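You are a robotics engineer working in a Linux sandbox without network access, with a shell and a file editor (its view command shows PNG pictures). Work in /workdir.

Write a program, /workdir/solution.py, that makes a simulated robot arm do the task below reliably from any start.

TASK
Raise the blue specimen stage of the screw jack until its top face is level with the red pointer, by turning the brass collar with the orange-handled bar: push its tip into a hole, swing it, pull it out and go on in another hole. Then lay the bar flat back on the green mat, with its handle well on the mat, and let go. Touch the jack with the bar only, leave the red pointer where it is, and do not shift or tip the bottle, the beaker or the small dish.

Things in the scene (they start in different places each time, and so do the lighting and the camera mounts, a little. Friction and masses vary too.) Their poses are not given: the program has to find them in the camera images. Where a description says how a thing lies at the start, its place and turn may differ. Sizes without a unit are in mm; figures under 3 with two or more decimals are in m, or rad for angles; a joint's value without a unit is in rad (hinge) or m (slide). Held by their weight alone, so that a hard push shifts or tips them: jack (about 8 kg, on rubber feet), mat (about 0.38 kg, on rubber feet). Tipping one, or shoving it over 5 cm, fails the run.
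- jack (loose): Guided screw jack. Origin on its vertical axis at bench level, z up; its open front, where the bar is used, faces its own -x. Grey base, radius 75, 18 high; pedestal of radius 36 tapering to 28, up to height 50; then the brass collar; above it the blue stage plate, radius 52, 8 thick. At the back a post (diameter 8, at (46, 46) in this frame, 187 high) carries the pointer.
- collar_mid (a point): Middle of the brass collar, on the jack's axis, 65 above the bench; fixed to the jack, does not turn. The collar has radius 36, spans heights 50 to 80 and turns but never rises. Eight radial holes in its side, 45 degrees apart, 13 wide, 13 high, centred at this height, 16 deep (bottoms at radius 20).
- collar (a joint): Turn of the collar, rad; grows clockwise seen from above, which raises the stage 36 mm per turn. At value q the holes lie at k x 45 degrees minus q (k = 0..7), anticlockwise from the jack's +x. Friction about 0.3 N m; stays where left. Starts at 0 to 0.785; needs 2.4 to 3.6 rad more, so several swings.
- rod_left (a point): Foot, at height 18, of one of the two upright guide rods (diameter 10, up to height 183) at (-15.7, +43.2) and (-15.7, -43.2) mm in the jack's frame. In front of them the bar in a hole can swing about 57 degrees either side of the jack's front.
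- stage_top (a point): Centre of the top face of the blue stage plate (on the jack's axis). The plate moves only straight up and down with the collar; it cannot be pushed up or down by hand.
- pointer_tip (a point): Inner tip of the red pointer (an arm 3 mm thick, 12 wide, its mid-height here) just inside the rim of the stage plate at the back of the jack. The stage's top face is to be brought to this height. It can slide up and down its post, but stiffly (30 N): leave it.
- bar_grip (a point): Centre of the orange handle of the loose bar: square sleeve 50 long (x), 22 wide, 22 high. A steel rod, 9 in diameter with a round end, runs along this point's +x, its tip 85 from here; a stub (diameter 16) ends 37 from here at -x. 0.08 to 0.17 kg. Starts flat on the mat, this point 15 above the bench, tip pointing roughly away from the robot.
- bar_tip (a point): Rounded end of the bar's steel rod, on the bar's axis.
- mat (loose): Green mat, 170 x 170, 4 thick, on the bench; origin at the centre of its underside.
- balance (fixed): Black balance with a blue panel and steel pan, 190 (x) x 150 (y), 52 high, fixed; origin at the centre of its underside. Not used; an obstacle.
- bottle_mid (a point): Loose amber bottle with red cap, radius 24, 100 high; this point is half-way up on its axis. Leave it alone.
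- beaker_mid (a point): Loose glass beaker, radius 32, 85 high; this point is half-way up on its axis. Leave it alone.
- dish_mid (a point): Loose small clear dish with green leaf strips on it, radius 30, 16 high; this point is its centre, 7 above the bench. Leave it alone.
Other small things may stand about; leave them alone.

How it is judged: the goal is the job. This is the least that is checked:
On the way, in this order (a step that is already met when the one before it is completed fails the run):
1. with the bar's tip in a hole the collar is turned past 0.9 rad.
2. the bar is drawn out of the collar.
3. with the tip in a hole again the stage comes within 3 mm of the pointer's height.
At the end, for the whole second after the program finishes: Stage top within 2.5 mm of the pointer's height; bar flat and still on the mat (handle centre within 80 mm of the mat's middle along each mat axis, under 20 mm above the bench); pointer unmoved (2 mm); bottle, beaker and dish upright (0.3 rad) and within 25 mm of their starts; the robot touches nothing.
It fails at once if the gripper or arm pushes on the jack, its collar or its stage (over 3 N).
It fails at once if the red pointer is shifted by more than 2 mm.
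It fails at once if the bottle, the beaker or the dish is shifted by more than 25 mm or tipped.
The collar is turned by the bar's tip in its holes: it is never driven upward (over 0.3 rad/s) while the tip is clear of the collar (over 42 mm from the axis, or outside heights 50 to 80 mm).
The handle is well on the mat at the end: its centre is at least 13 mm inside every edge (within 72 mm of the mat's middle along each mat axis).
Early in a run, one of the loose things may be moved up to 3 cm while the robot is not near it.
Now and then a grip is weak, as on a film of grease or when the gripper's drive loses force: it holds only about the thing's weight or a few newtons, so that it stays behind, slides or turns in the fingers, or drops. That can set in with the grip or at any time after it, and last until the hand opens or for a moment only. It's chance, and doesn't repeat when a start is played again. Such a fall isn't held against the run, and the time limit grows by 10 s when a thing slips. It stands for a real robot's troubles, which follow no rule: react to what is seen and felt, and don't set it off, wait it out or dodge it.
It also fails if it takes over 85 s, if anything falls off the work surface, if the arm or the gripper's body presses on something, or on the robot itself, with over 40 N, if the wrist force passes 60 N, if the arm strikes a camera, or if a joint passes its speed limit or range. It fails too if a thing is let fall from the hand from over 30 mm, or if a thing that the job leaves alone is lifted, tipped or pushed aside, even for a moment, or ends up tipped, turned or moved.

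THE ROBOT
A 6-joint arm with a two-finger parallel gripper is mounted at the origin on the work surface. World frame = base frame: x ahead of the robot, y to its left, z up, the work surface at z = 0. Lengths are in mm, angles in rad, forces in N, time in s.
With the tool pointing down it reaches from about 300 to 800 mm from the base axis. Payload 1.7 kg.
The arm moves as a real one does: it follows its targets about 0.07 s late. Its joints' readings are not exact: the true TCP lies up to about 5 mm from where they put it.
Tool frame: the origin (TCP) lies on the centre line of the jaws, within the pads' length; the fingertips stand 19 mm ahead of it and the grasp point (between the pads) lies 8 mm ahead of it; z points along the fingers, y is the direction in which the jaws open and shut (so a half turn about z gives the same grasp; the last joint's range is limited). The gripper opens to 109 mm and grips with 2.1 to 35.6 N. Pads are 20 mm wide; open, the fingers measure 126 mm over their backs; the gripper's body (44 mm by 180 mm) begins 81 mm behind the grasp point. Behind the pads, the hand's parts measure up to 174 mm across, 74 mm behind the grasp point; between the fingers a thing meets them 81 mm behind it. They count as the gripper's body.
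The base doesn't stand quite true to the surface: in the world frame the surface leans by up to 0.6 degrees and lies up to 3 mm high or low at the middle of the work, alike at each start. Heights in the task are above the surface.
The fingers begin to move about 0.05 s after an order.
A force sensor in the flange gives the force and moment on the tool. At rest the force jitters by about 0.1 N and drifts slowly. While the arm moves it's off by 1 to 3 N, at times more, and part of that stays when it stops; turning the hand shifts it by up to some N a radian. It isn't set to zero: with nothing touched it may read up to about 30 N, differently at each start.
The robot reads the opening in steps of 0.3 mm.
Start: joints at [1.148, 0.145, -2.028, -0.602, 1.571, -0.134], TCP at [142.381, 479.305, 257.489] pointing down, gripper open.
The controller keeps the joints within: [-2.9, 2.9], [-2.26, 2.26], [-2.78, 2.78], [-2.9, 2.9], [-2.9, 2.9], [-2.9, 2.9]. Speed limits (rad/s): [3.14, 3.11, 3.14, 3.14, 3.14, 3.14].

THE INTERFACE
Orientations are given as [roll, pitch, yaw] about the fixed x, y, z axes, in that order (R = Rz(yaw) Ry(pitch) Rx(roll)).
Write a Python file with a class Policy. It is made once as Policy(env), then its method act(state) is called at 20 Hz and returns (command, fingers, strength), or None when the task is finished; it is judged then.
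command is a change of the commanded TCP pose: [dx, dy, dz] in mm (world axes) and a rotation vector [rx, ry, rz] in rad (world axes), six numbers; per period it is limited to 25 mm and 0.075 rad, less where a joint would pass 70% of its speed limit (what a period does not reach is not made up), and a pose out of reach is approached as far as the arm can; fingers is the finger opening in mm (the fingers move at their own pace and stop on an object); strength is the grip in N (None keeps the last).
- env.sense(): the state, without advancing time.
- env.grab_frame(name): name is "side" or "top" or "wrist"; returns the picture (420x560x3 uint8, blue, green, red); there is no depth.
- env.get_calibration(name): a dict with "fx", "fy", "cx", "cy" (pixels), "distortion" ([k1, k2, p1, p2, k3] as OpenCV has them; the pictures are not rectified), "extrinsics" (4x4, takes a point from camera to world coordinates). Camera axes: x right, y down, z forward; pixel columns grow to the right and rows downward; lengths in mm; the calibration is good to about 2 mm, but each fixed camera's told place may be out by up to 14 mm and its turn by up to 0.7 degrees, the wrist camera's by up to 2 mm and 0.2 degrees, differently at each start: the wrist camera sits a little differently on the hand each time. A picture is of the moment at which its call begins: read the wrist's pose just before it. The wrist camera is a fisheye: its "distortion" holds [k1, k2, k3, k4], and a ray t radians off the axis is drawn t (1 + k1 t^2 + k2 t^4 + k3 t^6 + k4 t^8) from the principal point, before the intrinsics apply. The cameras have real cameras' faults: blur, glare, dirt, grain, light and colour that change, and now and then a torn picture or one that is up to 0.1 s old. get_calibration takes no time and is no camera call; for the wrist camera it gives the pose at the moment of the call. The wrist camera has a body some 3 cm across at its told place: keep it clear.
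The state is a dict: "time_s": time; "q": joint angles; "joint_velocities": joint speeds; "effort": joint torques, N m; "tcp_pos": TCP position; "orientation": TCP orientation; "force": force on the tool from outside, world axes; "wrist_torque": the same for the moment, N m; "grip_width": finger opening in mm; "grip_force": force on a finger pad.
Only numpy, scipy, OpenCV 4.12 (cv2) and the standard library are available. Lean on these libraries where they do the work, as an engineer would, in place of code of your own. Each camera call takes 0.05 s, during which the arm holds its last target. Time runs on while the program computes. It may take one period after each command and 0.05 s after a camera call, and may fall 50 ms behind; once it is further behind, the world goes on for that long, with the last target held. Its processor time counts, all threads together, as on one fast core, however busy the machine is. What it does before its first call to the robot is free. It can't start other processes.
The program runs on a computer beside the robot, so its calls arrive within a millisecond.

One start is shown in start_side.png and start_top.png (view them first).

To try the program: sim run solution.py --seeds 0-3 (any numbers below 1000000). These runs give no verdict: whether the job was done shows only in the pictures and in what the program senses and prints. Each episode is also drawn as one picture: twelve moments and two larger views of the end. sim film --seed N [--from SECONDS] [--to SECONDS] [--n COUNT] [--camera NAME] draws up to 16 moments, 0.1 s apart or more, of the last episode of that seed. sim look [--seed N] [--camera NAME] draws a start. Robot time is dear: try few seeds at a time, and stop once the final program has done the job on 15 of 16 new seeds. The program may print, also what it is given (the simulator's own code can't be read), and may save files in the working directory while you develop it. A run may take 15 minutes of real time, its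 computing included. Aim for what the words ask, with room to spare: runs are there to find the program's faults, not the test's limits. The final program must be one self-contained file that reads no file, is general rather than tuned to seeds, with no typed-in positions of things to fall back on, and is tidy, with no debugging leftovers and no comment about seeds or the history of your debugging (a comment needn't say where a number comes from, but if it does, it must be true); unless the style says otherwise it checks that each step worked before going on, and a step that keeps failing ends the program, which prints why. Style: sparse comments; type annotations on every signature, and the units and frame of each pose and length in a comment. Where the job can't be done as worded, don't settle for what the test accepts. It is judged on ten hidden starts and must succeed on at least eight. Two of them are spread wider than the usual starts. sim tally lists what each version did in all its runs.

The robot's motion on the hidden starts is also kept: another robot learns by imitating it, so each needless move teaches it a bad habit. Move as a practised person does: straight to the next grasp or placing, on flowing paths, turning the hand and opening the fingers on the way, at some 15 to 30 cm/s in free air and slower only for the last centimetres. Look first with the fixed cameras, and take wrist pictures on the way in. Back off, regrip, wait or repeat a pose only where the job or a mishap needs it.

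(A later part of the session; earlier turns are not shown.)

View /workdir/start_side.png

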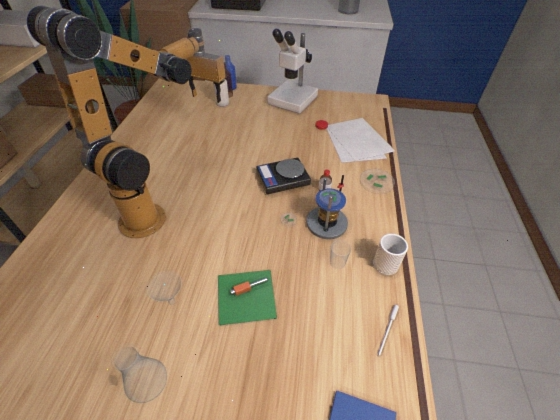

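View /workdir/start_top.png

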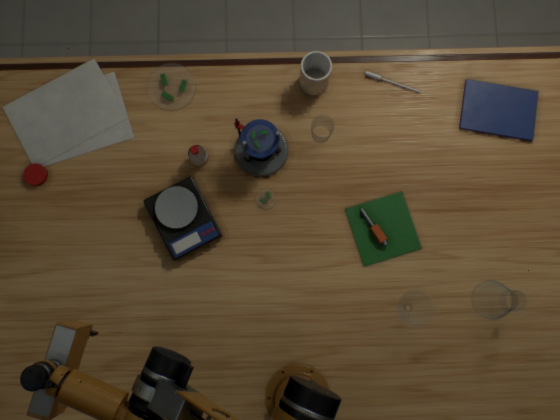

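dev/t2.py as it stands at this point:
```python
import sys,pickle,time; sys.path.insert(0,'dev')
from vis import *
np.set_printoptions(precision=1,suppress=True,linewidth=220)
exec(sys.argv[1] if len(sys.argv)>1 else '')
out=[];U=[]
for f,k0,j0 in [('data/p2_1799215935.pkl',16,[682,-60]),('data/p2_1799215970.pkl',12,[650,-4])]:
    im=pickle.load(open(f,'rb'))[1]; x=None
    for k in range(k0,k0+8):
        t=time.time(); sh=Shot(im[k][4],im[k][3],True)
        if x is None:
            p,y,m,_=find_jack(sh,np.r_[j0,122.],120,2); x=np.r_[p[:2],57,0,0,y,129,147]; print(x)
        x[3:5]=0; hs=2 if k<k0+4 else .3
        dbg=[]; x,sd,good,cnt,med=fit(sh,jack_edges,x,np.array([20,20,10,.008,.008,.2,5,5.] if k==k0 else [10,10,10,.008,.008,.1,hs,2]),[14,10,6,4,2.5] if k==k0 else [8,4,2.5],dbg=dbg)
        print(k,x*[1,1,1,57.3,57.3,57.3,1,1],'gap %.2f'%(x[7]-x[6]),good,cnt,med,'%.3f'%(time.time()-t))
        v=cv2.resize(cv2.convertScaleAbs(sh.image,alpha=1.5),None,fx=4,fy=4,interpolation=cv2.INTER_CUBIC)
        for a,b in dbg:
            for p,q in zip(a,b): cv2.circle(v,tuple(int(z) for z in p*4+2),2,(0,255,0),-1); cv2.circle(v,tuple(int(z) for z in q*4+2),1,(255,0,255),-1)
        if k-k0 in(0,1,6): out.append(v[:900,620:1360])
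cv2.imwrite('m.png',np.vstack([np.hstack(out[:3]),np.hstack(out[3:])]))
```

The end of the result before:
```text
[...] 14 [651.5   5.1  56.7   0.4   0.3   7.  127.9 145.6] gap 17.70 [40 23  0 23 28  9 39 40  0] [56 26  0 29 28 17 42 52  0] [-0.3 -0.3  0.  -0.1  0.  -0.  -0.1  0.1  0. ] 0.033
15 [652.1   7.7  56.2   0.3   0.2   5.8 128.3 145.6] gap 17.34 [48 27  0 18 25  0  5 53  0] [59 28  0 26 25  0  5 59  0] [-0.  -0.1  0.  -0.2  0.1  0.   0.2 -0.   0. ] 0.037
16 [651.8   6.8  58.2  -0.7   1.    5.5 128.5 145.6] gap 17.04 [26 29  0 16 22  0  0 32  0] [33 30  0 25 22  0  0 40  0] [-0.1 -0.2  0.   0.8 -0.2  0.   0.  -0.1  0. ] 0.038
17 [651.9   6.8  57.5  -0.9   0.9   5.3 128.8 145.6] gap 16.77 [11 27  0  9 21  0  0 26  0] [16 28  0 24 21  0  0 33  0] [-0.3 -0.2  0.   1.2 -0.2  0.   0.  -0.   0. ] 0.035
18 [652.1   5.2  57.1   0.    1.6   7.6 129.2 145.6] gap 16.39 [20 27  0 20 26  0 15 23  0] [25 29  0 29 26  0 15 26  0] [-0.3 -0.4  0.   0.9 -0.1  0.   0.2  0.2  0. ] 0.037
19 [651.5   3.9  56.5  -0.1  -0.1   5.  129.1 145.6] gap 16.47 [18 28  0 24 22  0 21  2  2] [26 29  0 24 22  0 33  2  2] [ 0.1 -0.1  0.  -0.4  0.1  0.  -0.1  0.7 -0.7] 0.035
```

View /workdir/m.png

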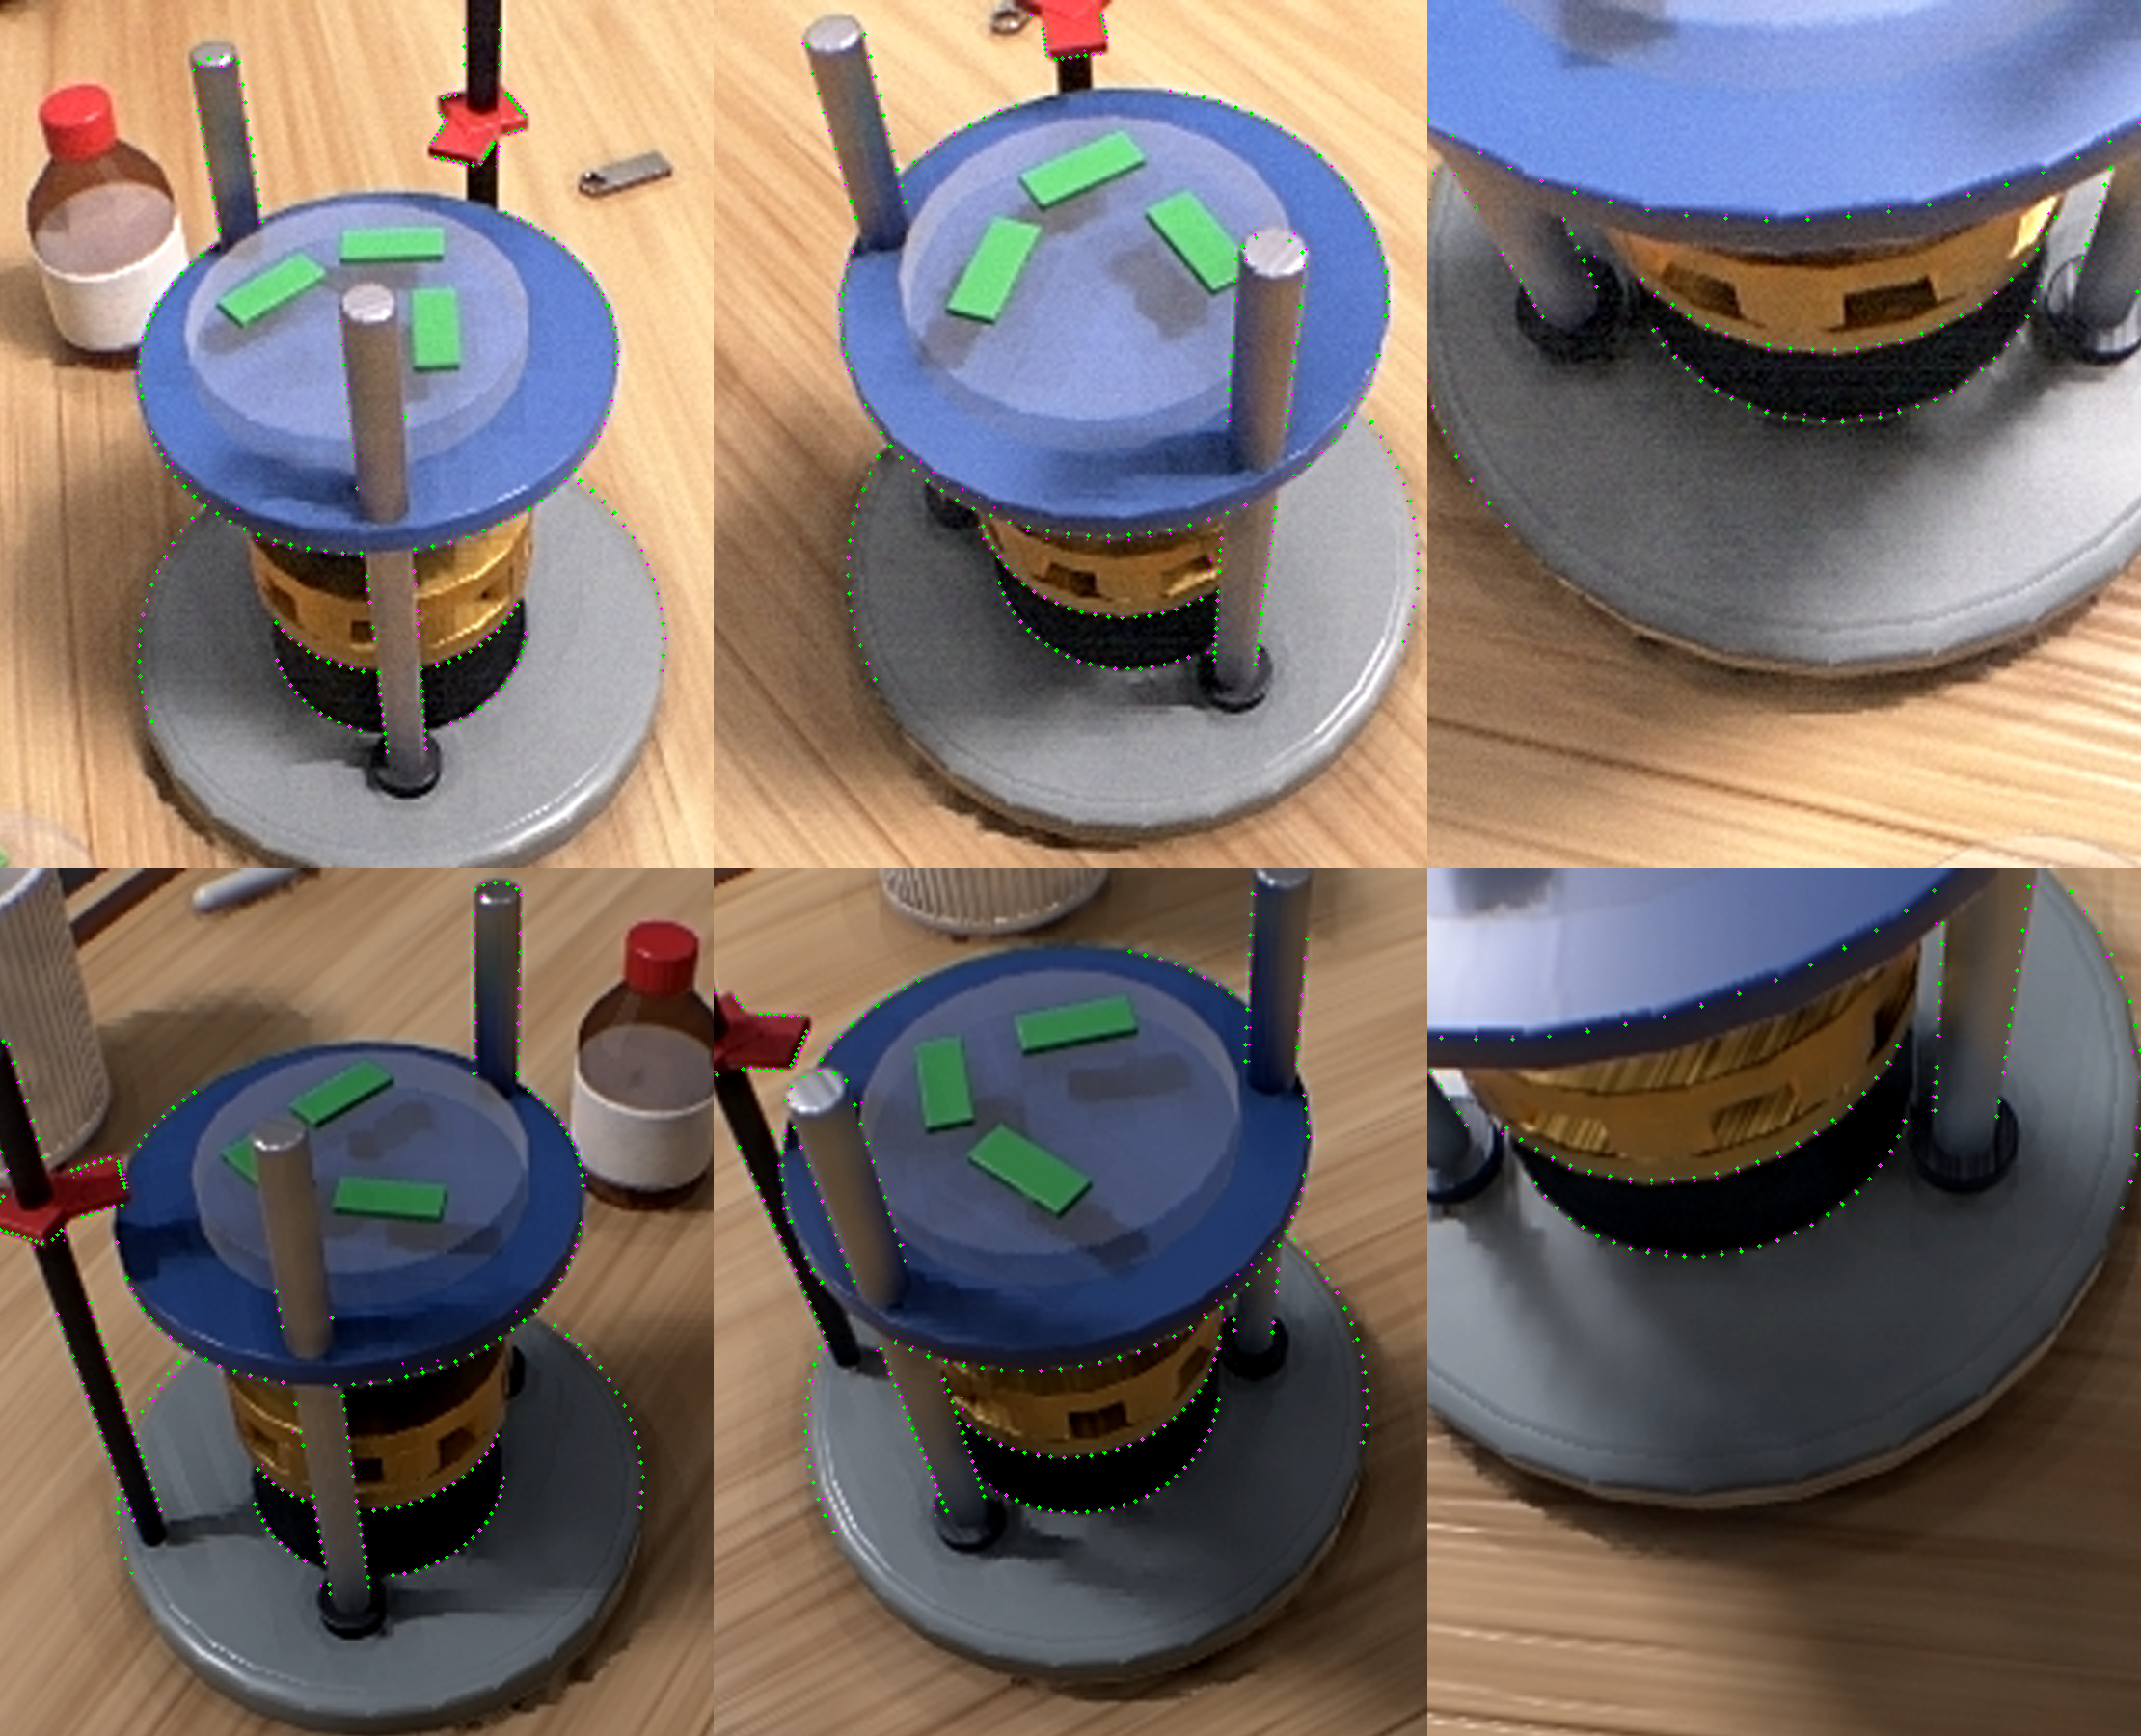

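```bash
cd /workdir; cat > solution.py <<'E'
"""Raise the screw jack's stage to its pointer with the loose bar, then lay the bar back on the mat.

Lengths are in mm, angles in rad, forces in N and times in s; the frame is the world's unless named.
Hand pose:   [x, y, z of the grasp point, yaw, tilt]; tilt leans the fingers towards the yaw heading.
Object pose: [x, y, z, roll, pitch, yaw] of the middle of the mat's top, of the bar's handle or of the
             collar. The jack's goes on with [stage top, pointer middle] as heights above its foot.
Bearing:     angle about the jack's axis from its open front, anticlockwise seen from above.
"""
from __future__ import annotations

from typing import Any, Callable, Generator, NamedTuple

import cv2
import numpy as np
from scipy.spatial.transform import Rotation

Array = np.ndarray
Steps = Generator[None, None, Any]  # yields once per control period
Cylinder = tuple[float, float, float, float, float]  # upright: x, y, radius, bottom, top (mm, jack foot frame)

cv2.setNumThreads(1)

DT = 0.05
UP = np.array([0.0, 0.0, 1.0])

# Arm links, mm
SHOULDER_Z, UPPER_ARM, FOREARM, WRIST_SIDE, WRIST_LINK, TOOL_LINK = 270.7, 360.7, 290.8, 66.8, 203.8, 205.4
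GRASP_AHEAD = 8.0  # grasp point along tool z

# Jack, mm in its own frame with z above its foot
COLLAR_Z = 65.0
STAGE_Z, POINTER_Z = 129.0, 147.0  # where the search for the two heights begins
UPRIGHTS: list[Cylinder] = [(-15.7, 43.2, 5, 18, 183), (-15.7, -43.2, 5, 18, 183), (46, 46, 4, 18, 187)]
LEAD = 36.0 / (2 * np.pi)  # mm of rise per rad
HOLE_PITCH = np.pi / 4

# Bar, mm in its own frame
TIP = np.array([85.0, 0.0, 0.0])
HANDLE_HALF = 11.0
GRIP_AT = 8.0  # along the handle from its middle

# Work at the collar
TIP_IN, TIP_OUT = 23.5, 43.0  # tip's distance from the axis, mm
SWING_START, SWING_END = np.radians(47), np.radians(-43)  # bearings of the hole in use
LAG = np.radians(4.5)  # the hole trails the bar by this while driven
LEVEL = 1.2  # mm between stage and pointer that counts as level
WORK_TILT, LOOK_TILT = np.radians(18), np.radians(36)
LOOK_RADIUS, LOOK_Z = 168.0, 175.0  # grasp point from the jack's axis and above its foot, mm

# Motion
FAST, ACCEL = 270.0, 800.0  # mm/s, mm/s^2
METRIC = np.array([1, 1, 1, 210.0, 210.0])  # mm per unit of each hand pose entry
CARRY_Z = 150.0  # grasp point above the bench, clear of the bottle and the beaker
OPEN, GRIP = 52.0, 35.6  # mm, N

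# Weights on log (blue, green, red)
BLUE, GREEN, RED = np.array([1.0, 0, -1]), np.array([-0.5, 1, -0.5]), np.array([0, -1.0, 1])
LIGHT = np.full(3, 1 / 3)
HAND_ROW = 325  # the gripper's body fills the wrist picture below this row


class Failure(Exception):
    """The job cannot go on."""


class Slip(Exception):
    """The bar is no longer held firmly or as it was gripped."""


# ---------------------------------------------------------------- geometry

def wrap(angle: Any, period: float = 2 * np.pi) -> Any:
    return (angle + period / 2) % period - period / 2


def heading(angle: Any) -> Array:
    return np.stack([np.cos(angle), np.sin(angle), np.zeros_like(angle)], -1)


def turn(angle: float) -> Array:
    return np.array([heading(angle), heading(angle + np.pi / 2), UP]).T


def attitude(pose: Array) -> Array:
    return Rotation.from_euler("xyz", pose[3:6]).as_matrix()


def tool_axes(hand: Array) -> Array:
    ahead, c, s = heading(hand[3]), np.cos(hand[4]), np.sin(hand[4])
    return np.array([c * ahead + s * UP, heading(hand[3] - np.pi / 2), s * ahead - c * UP]).T


def ease(u: float) -> float:
    u = min(max(u, 0.0), 1.0)
    return u * u * (3 - 2 * u)


def ramp(start: float, end: float, rate: float, accel: float) -> Array:
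    """Values per period of a move from start to end with limited rate and acceleration."""
    span = abs(end - start) + 1e-6
    rate = min(rate, np.sqrt(span * accel))
    count = int(np.ceil((span / rate + rate / accel) / DT))
    t = (np.arange(count) + 0.5) * DT
    speed = np.minimum(rate, accel * np.minimum(t, t[::-1]))
    return start + (end - start) * np.cumsum(speed) / speed.sum()


def solve_arm(hand: Array) -> tuple[Array, float]:
    """Joint angles for a hand pose, and the room (mm) left before the arm folds onto itself."""
    x_axis, _, z_axis = tool_axes(hand).T
    centre = hand[:3] - (TOOL_LINK + GRASP_AHEAD) * z_axis
    q1 = np.arctan2(centre[1], centre[0]) - np.arcsin(min(WRIST_SIDE / np.hypot(*centre[:2]), 1.0))
    out, side = heading(q1), heading(q1 + np.pi / 2)
    lean = np.arctan2(z_axis @ out, -z_axis[2])
    link = np.cos(lean) * out + np.sin(lean) * UP
    wrist = centre - WRIST_LINK * link
    r, z = wrist @ out, wrist[2] - SHOULDER_Z
    span = np.hypot(r, z)
    elbow = np.arccos(np.clip((span**2 - UPPER_ARM**2 - FOREARM**2) / (2 * UPPER_ARM * FOREARM), -1, 1))
    q2 = np.arctan2(r, z) - np.arctan2(FOREARM * np.sin(elbow), UPPER_ARM + FOREARM * np.cos(elbow))
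    q5 = np.pi / 2 + np.arcsin(z_axis @ side)
    q6 = np.arctan2(np.cross(link, x_axis) @ z_axis, link @ x_axis)
    return np.array([q1, q2, -elbow, np.pi / 2 - lean - q2 - elbow, q5, q6]), min(r - 125, span - 143)


def within_reach(pose_at: Callable[[float], Array], tilt: float, spare: float = 0.0) -> Array:
    """The hand pose with the most tilt, up to the one asked for, that the arm has room for."""
    for _ in range(20):
        short = spare - solve_arm(pose_at(tilt))[1]
        if short < 0.1 or tilt < -0.4:
            break
        tilt -= short / 250
    return pose_at(tilt)


def reachable(hand: Array, spare: float = 0.0) -> Array:
    return within_reach(lambda tilt: np.r_[hand[:4], tilt], hand[4], spare)


def jack_clearance(hand: Array, jack: Array) -> float:
    """Least distance (mm) from the fingers, the gripper's body and the wrist camera to the jack."""
    body = [(x, y, z, 0) for x in (-22, 22) for y in np.linspace(-90, 90, 9) for z in (-74, -140)]
    fingers = [(x, y, z, 0) for x in (-10, 10) for y in (-36, 0, 36) for z in (11, -35)]
    parts = np.array(body + fingers + [(65, 25, -151, 18)])  # from the grasp point in tool axes, and a radius
    local = (parts[:, :3] @ tool_axes(hand).T + hand[:3] - jack[:3]) @ turn(jack[5]) + COLLAR_Z * UP
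    cx, cy, radius, _, top = np.array([(0, 0, 75, 0, 18), (0, 0, 52, 0, 165), (46, 46, 12, 0, 187)] + UPRIGHTS).T
    aside = np.hypot(local[:, :1] - cx, local[:, 1:2] - cy) - radius
    return float((np.maximum(aside, local[:, 2:] - top) - parts[:, 3:]).min())


# ---------------------------------------------------------------- pictures

class Shot:
    """A picture and the pose of the camera that took it."""

    def __init__(self, image: Array, calibration: dict[str, Any], fisheye: bool) -> None:
        self.soft = cv2.GaussianBlur(image.astype(np.float32), (0, 0), 0.8)
        self.fisheye = fisheye
        self.focal = np.array([calibration["fx"], calibration["fy"]])
        self.centre = np.array([calibration["cx"], calibration["cy"]])
        k = np.asarray(calibration["distortion"], float)
        self.radial = np.r_[k[::-1] if fisheye else k[[4, 1, 0]], 1.0]
        pose = np.asarray(calibration["extrinsics"], float)
        self.axes, self.eye = pose[:3, :3], pose[:3, 3]

    def project(self, points: Array) -> Array:
        ray = (points - self.eye) @ self.axes
        off_axis = np.hypot(ray[..., 0], ray[..., 1]) + 1e-9
        t = np.arctan2(off_axis, ray[..., 2]) if self.fisheye else off_axis / ray[..., 2]
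        return ray[..., :2] * (t * np.polyval(self.radial, t * t) / off_axis)[..., None] * self.focal + self.centre

    def in_view(self, pixels: Array) -> Array:
        rows, cols = self.soft.shape[:2]
        return ((pixels > 3) & (pixels < [cols - 4, HAND_ROW if self.fisheye else rows - 4])).all(-1)

    def colours(self, pixels: Array) -> Array:
        return cv2.remap(self.soft, pixels.astype(np.float32), None, cv2.INTER_LINEAR, borderMode=cv2.BORDER_REPLICATE)

    def hue(self, points: Array, weights: Array) -> Array:
        """Weighted log colour at a grid of world points; those out of view get the median."""
        pixels = self.project(points)
        value, seen = np.log(self.colours(pixels) + 6) @ weights.astype(np.float32), self.in_view(pixels)
        return np.where(seen, value, np.median(value[seen]) if seen.any() else 0).astype(np.float32)


def level_grid(centre: Array, half: float, step: float) -> Array:
    ticks = np.arange(-(half // step), half // step + 1) * step
    return centre + np.stack(np.broadcast_arrays(ticks[None, :], ticks[:, None], 0.0), -1)


def contrast(plan: Array, inside: Array, outside: Array) -> Array:
    return cv2.filter2D(plan, -1, (inside / inside.sum() - outside / outside.sum()).astype(np.float32))


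def find_mat(shot: Shot, centre: Array, half: float) -> Array | None:
    """Rough pose of the mat, searched within half (mm) of centre and at its height."""
    grid = level_grid(centre, half, 5)
    green = shot.hue(grid, GREEN)
    mask = green > (cv2.blur(green, (12, 12)).max() + np.percentile(green, 30)) / 2
    count, labels, stats, _ = cv2.connectedComponentsWithStats(mask.astype(np.uint8))
    if count < 2:
        return None
    blob = grid[labels == 1 + np.argmax(stats[1:, cv2.CC_STAT_AREA])]
    (x, y), size, angle = cv2.minAreaRect(blob[:, :2].astype(np.float32))
    return np.array([x, y, centre[2], 0, 0, np.radians(angle)]) if 140 < min(size) and max(size) < 200 else None


def find_handles(shot: Shot, centre: Array, half: float, count: int) -> list[Array]:
    """Rough poses of the likeliest orange handles around centre; each yaw may be a half turn out."""
    step = 3.0
    grid, patch = level_grid(centre, half, step), level_grid(np.zeros(3), 36, step)
    red, yaws, scores = shot.hue(grid, RED), np.arange(-9, 9) * np.pi / 18, []
    for yaw in yaws:
        outside = (np.abs(patch @ turn(yaw))[..., :2] - [25, 12]).max(-1)
        scores.append(contrast(red, outside < 0, (outside > 1) & (outside < 9)))
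    best, which, found = np.max(scores, 0), np.argmax(scores, 0), []
    for _ in range(count):
        _, peak, _, (col, row) = cv2.minMaxLoc(best)
        if peak > 0.12:
            found.append(np.r_[grid[row, col], 0, 0, yaws[which[row, col]]])
        cv2.circle(best, (col, row), 10, 0, -1)
    return found


def find_jack(shot: Shot, guess: Array, half: float) -> Array | None:
    """Rough jack pose from the stage's blue rim and the red pointer, within half (mm) of guess."""
    step = 3.0 if shot.fisheye else 5.0
    grid = level_grid(guess[:3] + (guess[6] - COLLAR_Z) * UP, half, step)
    patch = level_grid(np.zeros(3), 66, step)
    radius, angle = np.hypot(patch[..., 0], patch[..., 1]), np.arctan2(patch[..., 1], patch[..., 0])
    blue, rims = shot.hue(grid, BLUE), []
    for quarter in np.arange(4) * np.pi / 2:
        sector = np.abs(wrap(angle - quarter)) < np.pi / 4
        rims.append(contrast(blue, sector & (radius > 40) & (radius < 52), sector & (radius > 54) & (radius < 66)))
    _, peak, _, (col, row) = cv2.minMaxLoc(np.min(rims, 0) + np.mean(rims, 0))
    if peak < 0.25:
        return None
    yaws = guess[5] + np.radians(np.arange(-60.0, 61.0))
    ring = heading(yaws + np.pi / 4)[:, None] * np.arange(54, 72, 2.0)[:, None] + (guess[7] - guess[6]) * UP
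    red = cv2.GaussianBlur(shot.hue(grid[row, col] + ring, RED - GREEN).mean(1), (0, 0), 3)
    return np.r_[grid[row, col, :2], guess[2], 0, 0, yaws[np.argmax(red)], guess[6:]]


# ---------------------------------------------------------------- outline fitting

class Edge(NamedTuple):
    """Points of an outline in the object's frame (mm), running anticlockwise as the camera sees it."""
    points: Array
    tangents: Array
    hue: Array | None  # falls outwards across the edge; None for any change of colour
    lift: int | None = None  # pose entry that raises these points


class Fit(NamedTuple):
    pose: Array
    hits: dict[str, int]  # per edge, points that met an edge in the picture
    share: dict[str, float]  # the same as a share of those in view


Outline = Callable[[Array, Array], dict[str, Edge]]  # (object pose, camera place in the object's frame)


def circle(radius: float, count: int) -> tuple[Array, Array]:
    normals = heading(np.arange(count) * 2 * np.pi / count)
    return radius * normals, normals


def rectangle(length: float, width: float, step: float) -> tuple[Array, Array]:
    points, normals = [], []
    for k, (depth, span) in enumerate([(length, width), (width, length)] * 2):
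        normal, along = heading(k * np.pi / 2), np.linspace(1.5 - span / 2, span / 2 - 1.5, int(span / step) + 1)
        points.append(normal * depth / 2 + along[:, None] * heading((k + 1) * np.pi / 2))
        normals.append(np.tile(normal, (len(along), 1)))
    return np.vstack(points), np.vstack(normals)


def prism(points: Array, normals: Array, bottom: float, top: float, eye: Array) -> tuple[Array, Array, Array]:
    """Silhouette of an upright prism from above: points, tangents, and which are on the near side."""
    near = ((eye - points) * normals).sum(1) > 0
    return points + np.where(near, bottom, top)[:, None] * UP, normals @ turn(np.pi / 2).T, near


def hidden(points: Array, eye: Array, cylinders: list[Cylinder]) -> Array:
    cx, cy, radius, bottom, top = np.array(cylinders, float).T[:, :, None]
    (x, y, z), (dx, dy, dz) = points.T, (eye - points).T
    enter, leave = np.clip((bottom - z) / dz, 0, 1), np.clip((top - z) / dz, 0, 1)
    t = np.clip(((cx - x) * dx + (cy - y) * dy) / (dx * dx + dy * dy), enter, leave)
    return ((leave > enter) & (np.hypot(cx - x - t * dx, cy - y - t * dy) < radius)).any(0)


def pointer_plan() -> tuple[Array, Array]:
    """Outline of the pointer's clamp plate and arm in the jack's frame (mm), with its normals."""
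    post, diagonal = np.array([46.0, 46.0, 0.0]), turn(np.pi / 4)
    plate, plate_normals = rectangle(16, 16, 2)
    arm, arm_normals = rectangle(18, 12, 2)
    arm = arm - [9, 0, 0]
    along, across, _ = (plate @ diagonal).T
    keep = np.r_[(along > 0) | (np.abs(across) > 7.5), np.abs(arm @ diagonal.T).max(1) > 9]
    return (np.vstack([plate, arm @ diagonal.T]) + post)[keep], np.vstack([plate_normals, arm_normals @ diagonal.T])[keep]


POINTER_PLAN, MAT_PLAN = pointer_plan(), rectangle(170, 170, 6)


def jack_outline(pose: Array, eye: Array) -> dict[str, Edge]:
    stage_z, pointer_z = pose[6:]
    eye = eye + COLLAR_Z * UP
    uprights = [(x, y, r + 1.5, bottom, top + 1) for x, y, r, bottom, top in UPRIGHTS]
    stage, collar = (0, 0, 53.5, stage_z - 9, stage_z + 1), (0, 0, 37.5, 50, 80)
    pointer, sample = (42, 42, 17, pointer_z - 2, pointer_z + 2), (0, 0, 39, stage_z, stage_z + 13)

    def edge(points: Array, tangents: Array, keep: Any, cover: list[Cylinder], hue: Array | None,
             lift: int | None = None) -> Edge:
        keep = keep & ~hidden(points, eye, cover)
        return Edge(points[keep] - COLLAR_Z * UP, tangents[keep], hue, lift)

    edges = {}
    if eye[2] - stage_z > 140:  # from closer by, the stage's upper and lower rims are easily confused
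        points, tangents, _ = prism(*circle(51.7, 90), stage_z - 8, stage_z, eye)
        edges["stage"] = edge(points, tangents, True, uprights + [pointer, sample], BLUE, 6)
        points, tangents, _ = prism(*POINTER_PLAN, pointer_z - 1.5, pointer_z + 1.5, eye)
        edges["pointer"] = edge(points, tangents, True, uprights[:2] + [(46, 46, 5.5, pointer_z + 1.5, 187)], RED, 7)
    points, tangents, near = prism(*circle(74.4, 90), 17, 17, eye)
    edges["base"] = edge(points, tangents, ~near, uprights + [stage, (0, 0, 37.5, 18, 80)], BLUE)
    edges["collar"] = edge(*prism(*circle(35.7, 72), 50, 50, eye), uprights + [stage], LIGHT)
    feet = [(x, y, r + 4, bottom, top) for x, y, r, bottom, top in UPRIGHTS]
    edges["pedestal"] = edge(*prism(*circle(35.7, 72), 18, 18, eye), feet + [stage, collar], -LIGHT)
    for i, (x, y, radius, _, top) in enumerate(UPRIGHTS):
        foot, z = np.array([x, y, 0.0]), np.arange(28, top - 2, 5.0)
        z = z[(np.abs(z - stage_z + 4) > 8) & (np.abs(z - pointer_z) > 10 * (i == 2))]
        side = radius * heading(np.arctan2(*(eye - foot)[1::-1]) + np.pi / 2)
        rim, normals = circle(radius, 12)
        rim, tangents, near = prism(rim + foot, normals, top, top, eye)
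        points = np.vstack([foot + side + z[:, None] * UP, foot - side + z[:, None] * UP, rim[~near]])
        tangents = np.vstack([np.tile(UP, (2 * len(z), 1)), tangents[~near]])
        cover = uprights[:i] + uprights[i + 1:] + [stage, collar, pointer]
        edges[f"upright{i}"] = edge(points, tangents, True, cover, None)
    return edges


def mat_outline(pose: Array, eye: Array) -> dict[str, Edge]:
    points, tangents, _ = prism(*MAT_PLAN, -2, 0, eye)
    return {"mat": Edge(points, tangents, GREEN)}


def bar_outline(pose: Array, eye: Array) -> dict[str, Edge]:
    points, tangents, _ = prism(*rectangle(49.6, 21.6, 2.5), -10.6, 10.6, eye)
    free = (np.abs(points[:, 0]) < 24) | (np.abs(points[:, 1]) > 8) | ((points[:, 0] > 0) & (points[:, 2] > 0))
    along, end = np.array([1.0, 0, 0]), TIP - [4.5, 0, 0]
    side = np.cross(eye, along)
    side /= np.linalg.norm(side)
    ahead = np.cross(side, eye - end)
    ahead /= np.linalg.norm(ahead)
    axis = np.arange(32.0, 81.0, 3.0)[:, None] * along
    c, s, _ = heading(np.linspace(-1.1, 1.1, 9)).T[:, :, None]
    return {"handle": Edge(points[free], tangents[free], RED),
            "rod": Edge(np.vstack([axis + 4.5 * side, axis - 4.5 * side]), np.tile(along, (2 * len(axis), 1)), None),
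            "tip": Edge(end + 4.5 * (c * ahead + s * side), c * side - s * ahead, None)}


def held_outline(pose: Array, eye: Array) -> dict[str, Edge]:
    """The part of the bar that shows ahead of the fingers."""
    edges = bar_outline(pose, eye)
    points, tangents, _, _ = edges["handle"]
    front = points[:, 0] > 21
    return edges | {"handle": Edge(points[front], tangents[front], RED)}


def trace(shot: Shot, pixels: Array, normals: Array, hue: Array | None, reach: float) -> tuple[Array, Array]:
    """Offset (px) along each normal to the best edge within reach, and whether there is a clear one."""
    s = np.arange(-reach - 2, reach + 2.1, 0.5)
    colours = shot.colours(pixels[:, None] + s[:, None] * normals[:, None])
    slope = np.gradient(np.log(colours + 6), axis=1)
    strength = np.linalg.norm(slope, axis=2) / 1.7 if hue is None else -slope @ hue
    peak = 4 + np.argmax((strength * np.exp(-0.5 * (s / (1.2 * reach)) ** 2))[:, 4:-4], 1)
    rows = np.arange(len(pixels))
    window = colours[rows[:, None], peak[:, None] + np.arange(-4, 5)]
    change = np.clip((np.diff(window, axis=1) * (window[:, -1:] - window[:, :1])).sum(2), 0, None) ** 2 + 1e-9
    strength = strength[rows, peak]
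    clear = shot.in_view(pixels) & (strength > 0.012)
    if clear.any():
        clear &= strength > 0.3 * np.percentile(strength[clear], 75)
    return s[peak] + change @ np.arange(-1.75, 2, 0.5) / change.sum(1), clear


def fit_outline(shot: Shot, outline: Outline, guess: Array, spread: list[float], reaches: list[float]) -> Fit:
    """Robust fit of an object's outline to the picture's edges, with guess +- spread as the prior."""
    pose, stiffness = guess.copy(), np.array(spread, float) ** -2
    for reach in reaches:
        axes = attitude(pose)
        hinges = np.array([axes[:, 0], heading(pose[5] + np.pi / 2), UP])
        edges = outline(pose, (shot.eye - pose[:3]) @ axes)
        rows, offsets, names, in_view = [np.zeros((0, len(pose)))], [np.zeros(0)], [], {}
        for name, edge in edges.items():
            if not len(edge.points):
                continue
            arm = edge.points @ axes.T
            pixels, along, *nudged = shot.project(pose[:3] + np.stack([arm, arm + edge.tangents @ axes.T,
                                                                       *(arm + np.eye(3)[:, None])]))
            normals = (along - pixels)[:, ::-1] * [-1, 1]
            normals /= np.linalg.norm(normals, axis=1, keepdims=True) + 1e-9
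            jacobian = np.zeros((len(arm), len(pose)))
            jacobian[:, :3] = ((nudged - pixels) * normals).sum(2).T
            jacobian[:, 3:6] = np.cross(arm, jacobian[:, :3]) @ hinges.T
            if edge.lift is not None:
                jacobian[:, edge.lift] = jacobian[:, 2]
            offset, clear = trace(shot, pixels, normals, edge.hue, reach)
            rows.append(jacobian[clear])
            offsets.append(offset[clear])
            names += [name] * clear.sum()
            in_view[name] = shot.in_view(pixels).sum()
        jacobian, offset = np.vstack(rows), np.concatenate(offsets)
        weight = np.ones(len(offset))
        for _ in range(8):
            weighted = jacobian.T * weight
            step = np.linalg.solve(weighted @ jacobian + np.diag(stiffness), weighted @ offset + stiffness * (guess - pose))
            residual = offset - jacobian @ step
            weight = 1 / (1 + (residual / max(0.6, reach / 4)) ** 2)
        pose = pose + step
    met = [name for name, miss in zip(names, residual) if abs(miss) < 1.3]
    hits = {name: met.count(name) for name in edges}
    return Fit(pose, hits, {name: hits[name] / max(in_view.get(name, 0), 1) for name in edges})


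def hole_evidence(shot: Shot, jack: Array) -> Array:
    """For each whole degree of bearing modulo 45, how much the collar's side looks like holes there."""
    axes = attitude(jack)
    eye = (shot.eye - jack[:3]) @ axes + COLLAR_Z * UP
    bearing, z = np.meshgrid(np.radians(np.arange(360.0)), np.arange(53.0, 78.0))
    normals = heading(bearing)
    points = 35.8 * normals + z[..., None] * UP
    sight = (eye - points)[..., :2]
    facing = (sight * normals[..., :2]).sum(-1) / np.linalg.norm(sight, axis=-1)
    pixels = shot.project((points - COLLAR_Z * UP) @ axes.T + jack[:3])
    seen = (facing > 0.55) & shot.in_view(pixels)
    cover = [(x, y, r + 1.5, bottom, top) for x, y, r, bottom, top in UPRIGHTS] + [(0, 0, 53.5, jack[6] - 9, jack[6])]
    seen[seen] = ~hidden(points[seen], eye, cover)
    band = seen & (np.abs(z - COLLAR_Z) < 6)
    if band.sum() < 200:
        return np.zeros(45)
    light = np.log(shot.colours(pixels) + 6) @ LIGHT
    odd = np.minimum(np.abs(light - np.median(light[seen])), 0.25)
    weight = band * (facing - 0.5)
    folded = ((odd - np.average(odd, weights=weight)) * weight).sum(0).reshape(8, 45).sum(0)
    apart = np.abs(wrap(np.arange(45)[:, None] - np.arange(45), 45))
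    return np.clip((11.5 - apart) / 3, 0, 1) @ folded


def plan_swing(hole: float, needed: float) -> tuple[float, float]:
    """Bearings at which the next swing's hole starts and ends, given any hole's bearing and the turn to go."""
    sign, needed = np.sign(needed), abs(needed)
    start = SWING_START - (SWING_START - sign * hole) % HOLE_PITCH
    room = start - SWING_END
    if needed <= room + 0.04:
        if needed <= room - HOLE_PITCH:
            start -= HOLE_PITCH
        return sign * start, sign * (start - needed)
    return sign * start, sign * max(SWING_END - 0.01 * 0, start - needed + 0.4) if needed - room < 0.4 else sign * SWING_END
E
cat > dev/t3.py <<'E'
import sys,pickle,time; sys.path.insert(0,'.')
from solution import *
np.set_printoptions(precision=1,suppress=True,linewidth=220)
for f,k0,j0,ks in [('data/p2_1799215935.pkl',16,[682,-60],[10,11,12,13,14,15]),('data/p2_1799215970.pkl',12,[650,-4],[3,4,5,6,7])]:
    log,im=pickle.load(open(f,'rb')); x=np.r_[j0,58,0,0,0,129,147.]
    l=log[-1]; print(solve_arm(l['cmd'])[0].round(3).tolist(),l['q'].round(3).tolist())
    for k in range(k0,k0+8):
        t=time.time(); sh=Shot(im[k][4],im[k][3],True)
        if k<k0+3: x=find_jack(sh,x,110); print('   ',x*[1,1,1,57.3,57.3,57.3,1,1])
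        x[3:5]=0
        F=fit_outline(sh,jack_outline,x,[15,15,10,.008,.008,.15,4,4] if k<k0+3 else [6,6,4,.008,.008,.03,.3,.3],[9,5,2.5]); x=F.pose
        e=hole_evidence(sh,x)
        print(k,x*[1,1,1,57.3,57.3,57.3,1,1],'gap %.2f'%(x[7]-x[6]),list(F.hits.values()),np.array(list(F.share.values())),'hole',e.argmax(),'%.1f %.1f'%(e.argmax()+x[5]*57.3,np.ptp(e)),'%.3f'%(time.time()-t))
    top=Shot(im[0][4],im[0][3],False); t=time.time(); m=find_mat(top,np.array([450,0,4.]),600); b=find_handles(top,m[:3]+11*UP,120,1)[0]; j=find_jack(top,np.array([580,0,65,0,0,0,129,147.]),340); print(m,b,j,time.time()-t)
    for k in ks:
        t=time.time(); sh=Shot(im[k][4],im[k][3],True)
        M=fit_outline(sh,mat_outline,m,[25,25,8,.008,.008,.1],[40,20,8,3]); 
        h=find_handles(sh,np.r_[b[:2],M.pose[2]+11],80,1)
        if not h: print(k,'none');continue
        B=fit_outline(sh,bar_outline,h[0],[6,6,20,.01,.01,.2],[8,4,2.5])
        print(k,M.pose*[1,1,1,57.3,57.3,57.3],M.hits,'%.2f'%M.share['mat'],B.pose*[1,1,1,57.3,57.3,57.3],B.hits,np.array(list(B.share.values())),'%.3f'%(time.time()-t))
E
python3 dev/t3.py
```

```text
[-0.05, 0.842, -2.125, -1.626, 1.444, 0.494] [-0.048, 0.844, -2.129, -1.631, 1.443, 0.495]
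    [682. -75.  58.   0.   0.  14. 129. 147.]
16 [681.5 -72.2  56.6   0.9   0.   12.3 129.9 146.6] gap 16.75 [61, 30, 30, 20, 25, 20, 35, 8] [0.9 0.9 1.  0.7 1.  0.8 0.6 1. ] hole 12 24.3 15.6 0.084
    [681.5 -75.2  56.6   0.    0.   13.3 129.9 146.6]
17 [681.4 -73.6  56.5   0.8  -0.1  12.4 129.5 145.7] gap 16.20 [63, 19, 28, 20, 20, 19, 48, 0] [0.9 1.  1.  1.  1.  0.8 0.9 0. ] hole 18 30.4 26.7 0.061
    [681.4 -73.6  56.5   0.    0.   14.4 129.5 145.7]
18 [681.  -74.7  55.9   0.7   0.   12.8 129.2 145.6] gap 16.34 [47, 25, 21, 26, 29, 32, 39, 1] [0.7 0.9 0.8 1.  1.  0.8 0.9 1. ] hole 16 28.8 28.2 0.046
19 [681.4 -73.5  56.9   0.8  -0.1  12.7 129.3 145.6] gap 16.24 [58, 0, 28, 19, 22, 11, 39, 0] [0.8 0.  1.  0.8 1.  1.  0.7 0. ] hole 17 29.7 20.8 0.056
20 [681.3 -74.3  57.3   0.8   0.1  12.6 129.4 145.6] gap 16.19 [33, 0, 28, 18, 20, 0, 32, 0] [0.8 0.  1.  0.9 1.  0.  0.7 0. ] hole 17 29.6 15.3 0.030
21 [681.5 -74.6  57.4   0.4   0.4  12.6 129.4 145.6] gap 16.19 [31, 14, 14, 0, 25, 0] [1.  0.9 0.9 0.  0.7 0. ] hole 16 28.6 15.1 0.021
22 [680.5 -75.5  58.7   0.4  -0.2  13.4 129.4 145.6] gap 16.19 [24, 22, 27, 9, 19, 0] [0.8 0.9 1.  0.7 1.  0. ] hole 15 28.4 25.8 0.020
23 [680.8 -76.   57.4   0.4   0.2  12.5 129.4 145.6] gap 16.19 [24, 18, 20, 24, 1, 16] [0.9 0.9 1.  0.8 1.  1. ] hole 16 28.5 11.3 0.022
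[ 473.9 -283.3    4.     0.     0.     0.1] [ 512.9 -262.3   15.     0.     0.     1.2] [680.  -60.   65.    0.    0.    0.2 129.  147. ] 0.08907032012939453
10 [ 470.7 -294.6   -2.1    0.1   -0.     2.1] {'mat': 56} 0.85 [ 509.1 -271.5    5.5    0.     0.1   64.2] {'handle': 42, 'rod': 19, 'tip': 7} [1.  0.6 0.8] 0.075
11 [ 471.4 -294.    -3.1    0.2    0.1    2.5] {'mat': 68} 0.88 [ 509.9 -270.5    5.4   -0.2    0.2   64.4] {'handle': 51, 'rod': 4, 'tip': 9} [1.  0.1 1. ] 0.059
12 [ 471.4 -294.7   -2.5    0.     0.     2.4] {'mat': 59} 0.95 [ 509.8 -271.     5.1   -0.4    0.3   64. ] {'handle': 50, 'rod': 16, 'tip': 5} [1.  0.5 0.6] 0.056
13 [ 471.6 -295.2   -2.    -0.     0.1    2.4] {'mat': 50} 0.93 [ 516.4 -258.9    6.9   -0.2    0.1   63.8] {'handle': 29, 'rod': 21, 'tip': 1} [0.6 0.6 0.1] 0.054
14 [ 471.6 -295.2   -2.2   -0.     0.1    2.4] {'mat': 52} 0.96 [ 508.7 -272.2    0.6    0.1   -0.    69.8] {'handle': 18, 'rod': 19, 'tip': 7} [0.5 0.6 0.8] 0.058
15 [ 471.2 -294.1   -2.4    0.    -0.     2.4] {'mat': 66} 0.96 [ 507.2 -270.5    1.8    0.1   -0.    69.1] {'handle': 27, 'rod': 17, 'tip': 6} [0.6 0.5 0.7] 0.056
[0.096, 0.81, -2.16, -1.588, 1.388, 0.76] [0.098, 0.812, -2.164, -1.592, 1.387, 0.761]
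    [650.   5.  58.   0.   0.   4. 129. 147.]
12 [651.3   1.7  57.8   0.1   0.3   5.2 127.8 146. ] gap 18.19 [53, 31, 23, 19, 25, 30, 25, 54] [0.9 0.9 0.9 0.7 1.  0.5 1.  1. ] hole 24 29.2 16.0 0.044
    [651.3   4.7  57.8   0.    0.    5.2 127.8 146. ]
13 [651.4   3.2  56.8  -0.   -0.    5.1 127.8 146.2] gap 18.38 [54, 36, 25, 26, 24, 47, 24, 33] [0.9 1.  1.  1.  1.  0.8 0.8 0.9] hole 25 30.1 28.5 0.038
    [651.4   3.2  56.8   0.    0.   11.1 127.8 146.2]
14 [652.    5.3  55.2   0.3   0.2   8.  128.9 146.5] gap 17.68 [41, 8, 25, 24, 29, 35, 38, 0] [0.7 0.5 0.9 0.8 1.  0.9 0.8 0. ] hole 25 33.0 13.5 0.038
15 [652.1   7.6  56.2   0.4   0.1   5.8 128.7 146.5] gap 17.86 [49, 0, 27, 18, 25, 5, 53, 0] [0.8 0.  1.  0.7 1.  1.  0.9 0. ] hole 13 18.8 14.7 0.021
16 [651.6   6.6  58.6  -0.7   0.9   5.5 129.  146.5] gap 17.59 [28, 0, 30, 18, 22, 0, 29, 0] [0.9 0.  1.  0.7 1.  0.  0.8 0. ] hole 16 21.5 13.2 0.021
17 [651.5   5.9  58.    0.2   0.2   5.3 129.  146.5] gap 17.59 [27, 17, 21, 0, 26, 0] [1.  0.7 1.  0.  0.8 0. ] hole 18 23.3 13.4 0.016
18 [651.4   4.9  57.5   0.5   0.3   6.4 129.  146.5] gap 17.59 [27, 23, 26, 12, 23, 0] [0.9 0.8 1.  1.  0.9 0. ] hole 23 29.4 14.6 0.018
19 [651.5   4.   57.1  -0.    0.2   5.3 129.  146.5] gap 17.59 [28, 24, 22, 25, 2, 2] [1.  1.  1.  0.7 0.7 1. ] hole 24 29.3 25.2 0.018
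[417.5 272.5   4.    0.    0.    1.6] [441.5 272.5  15.    0.    0.   -0.3] [650.    0.   65.    0.    0.    0.1 129.  147. ] 0.0844411849975586
3 [418.6 269.7  -3.6  -0.6  -0.7  91.8] {'mat': 111} 0.96 [441.9 268.4   6.2   0.3   0.3 -22.5] {'handle': 50, 'rod': 17, 'tip': 6} [1.  0.5 0.7] 0.050
4 [417.3 270.8  -1.8  -0.5  -0.7  91.6] {'mat': 112} 0.97 [442.5 267.3   2.4   0.4   0.3 -22.6] {'handle': 49, 'rod': 21, 'tip': 6} [1.  0.6 0.7] 0.049
5 [416.9 271.7  -1.5  -0.4  -0.7  91.6] {'mat': 105} 0.91 [441.3 269.5   3.    0.7   0.4 -22.3] {'handle': 47, 'rod': 19, 'tip': 6} [0.9 0.6 0.7] 0.049
6 [416.2 272.7  -0.8  -0.1  -0.   91.7] {'mat': 100} 0.86 [438.  272.3  10.1  -0.6   0.4 -23.1] {'handle': 45, 'rod': 18, 'tip': 6} [0.9 0.5 0.7] 0.050
7 [416.  273.2  -1.3   0.    0.2  92.1] {'mat': 73} 0.79 [437.8 273.3   9.4  -0.3   0.2 -21.5] {'handle': 51, 'rod': 16, 'tip': 3} [1.  0.5 0.3] 0.049
```

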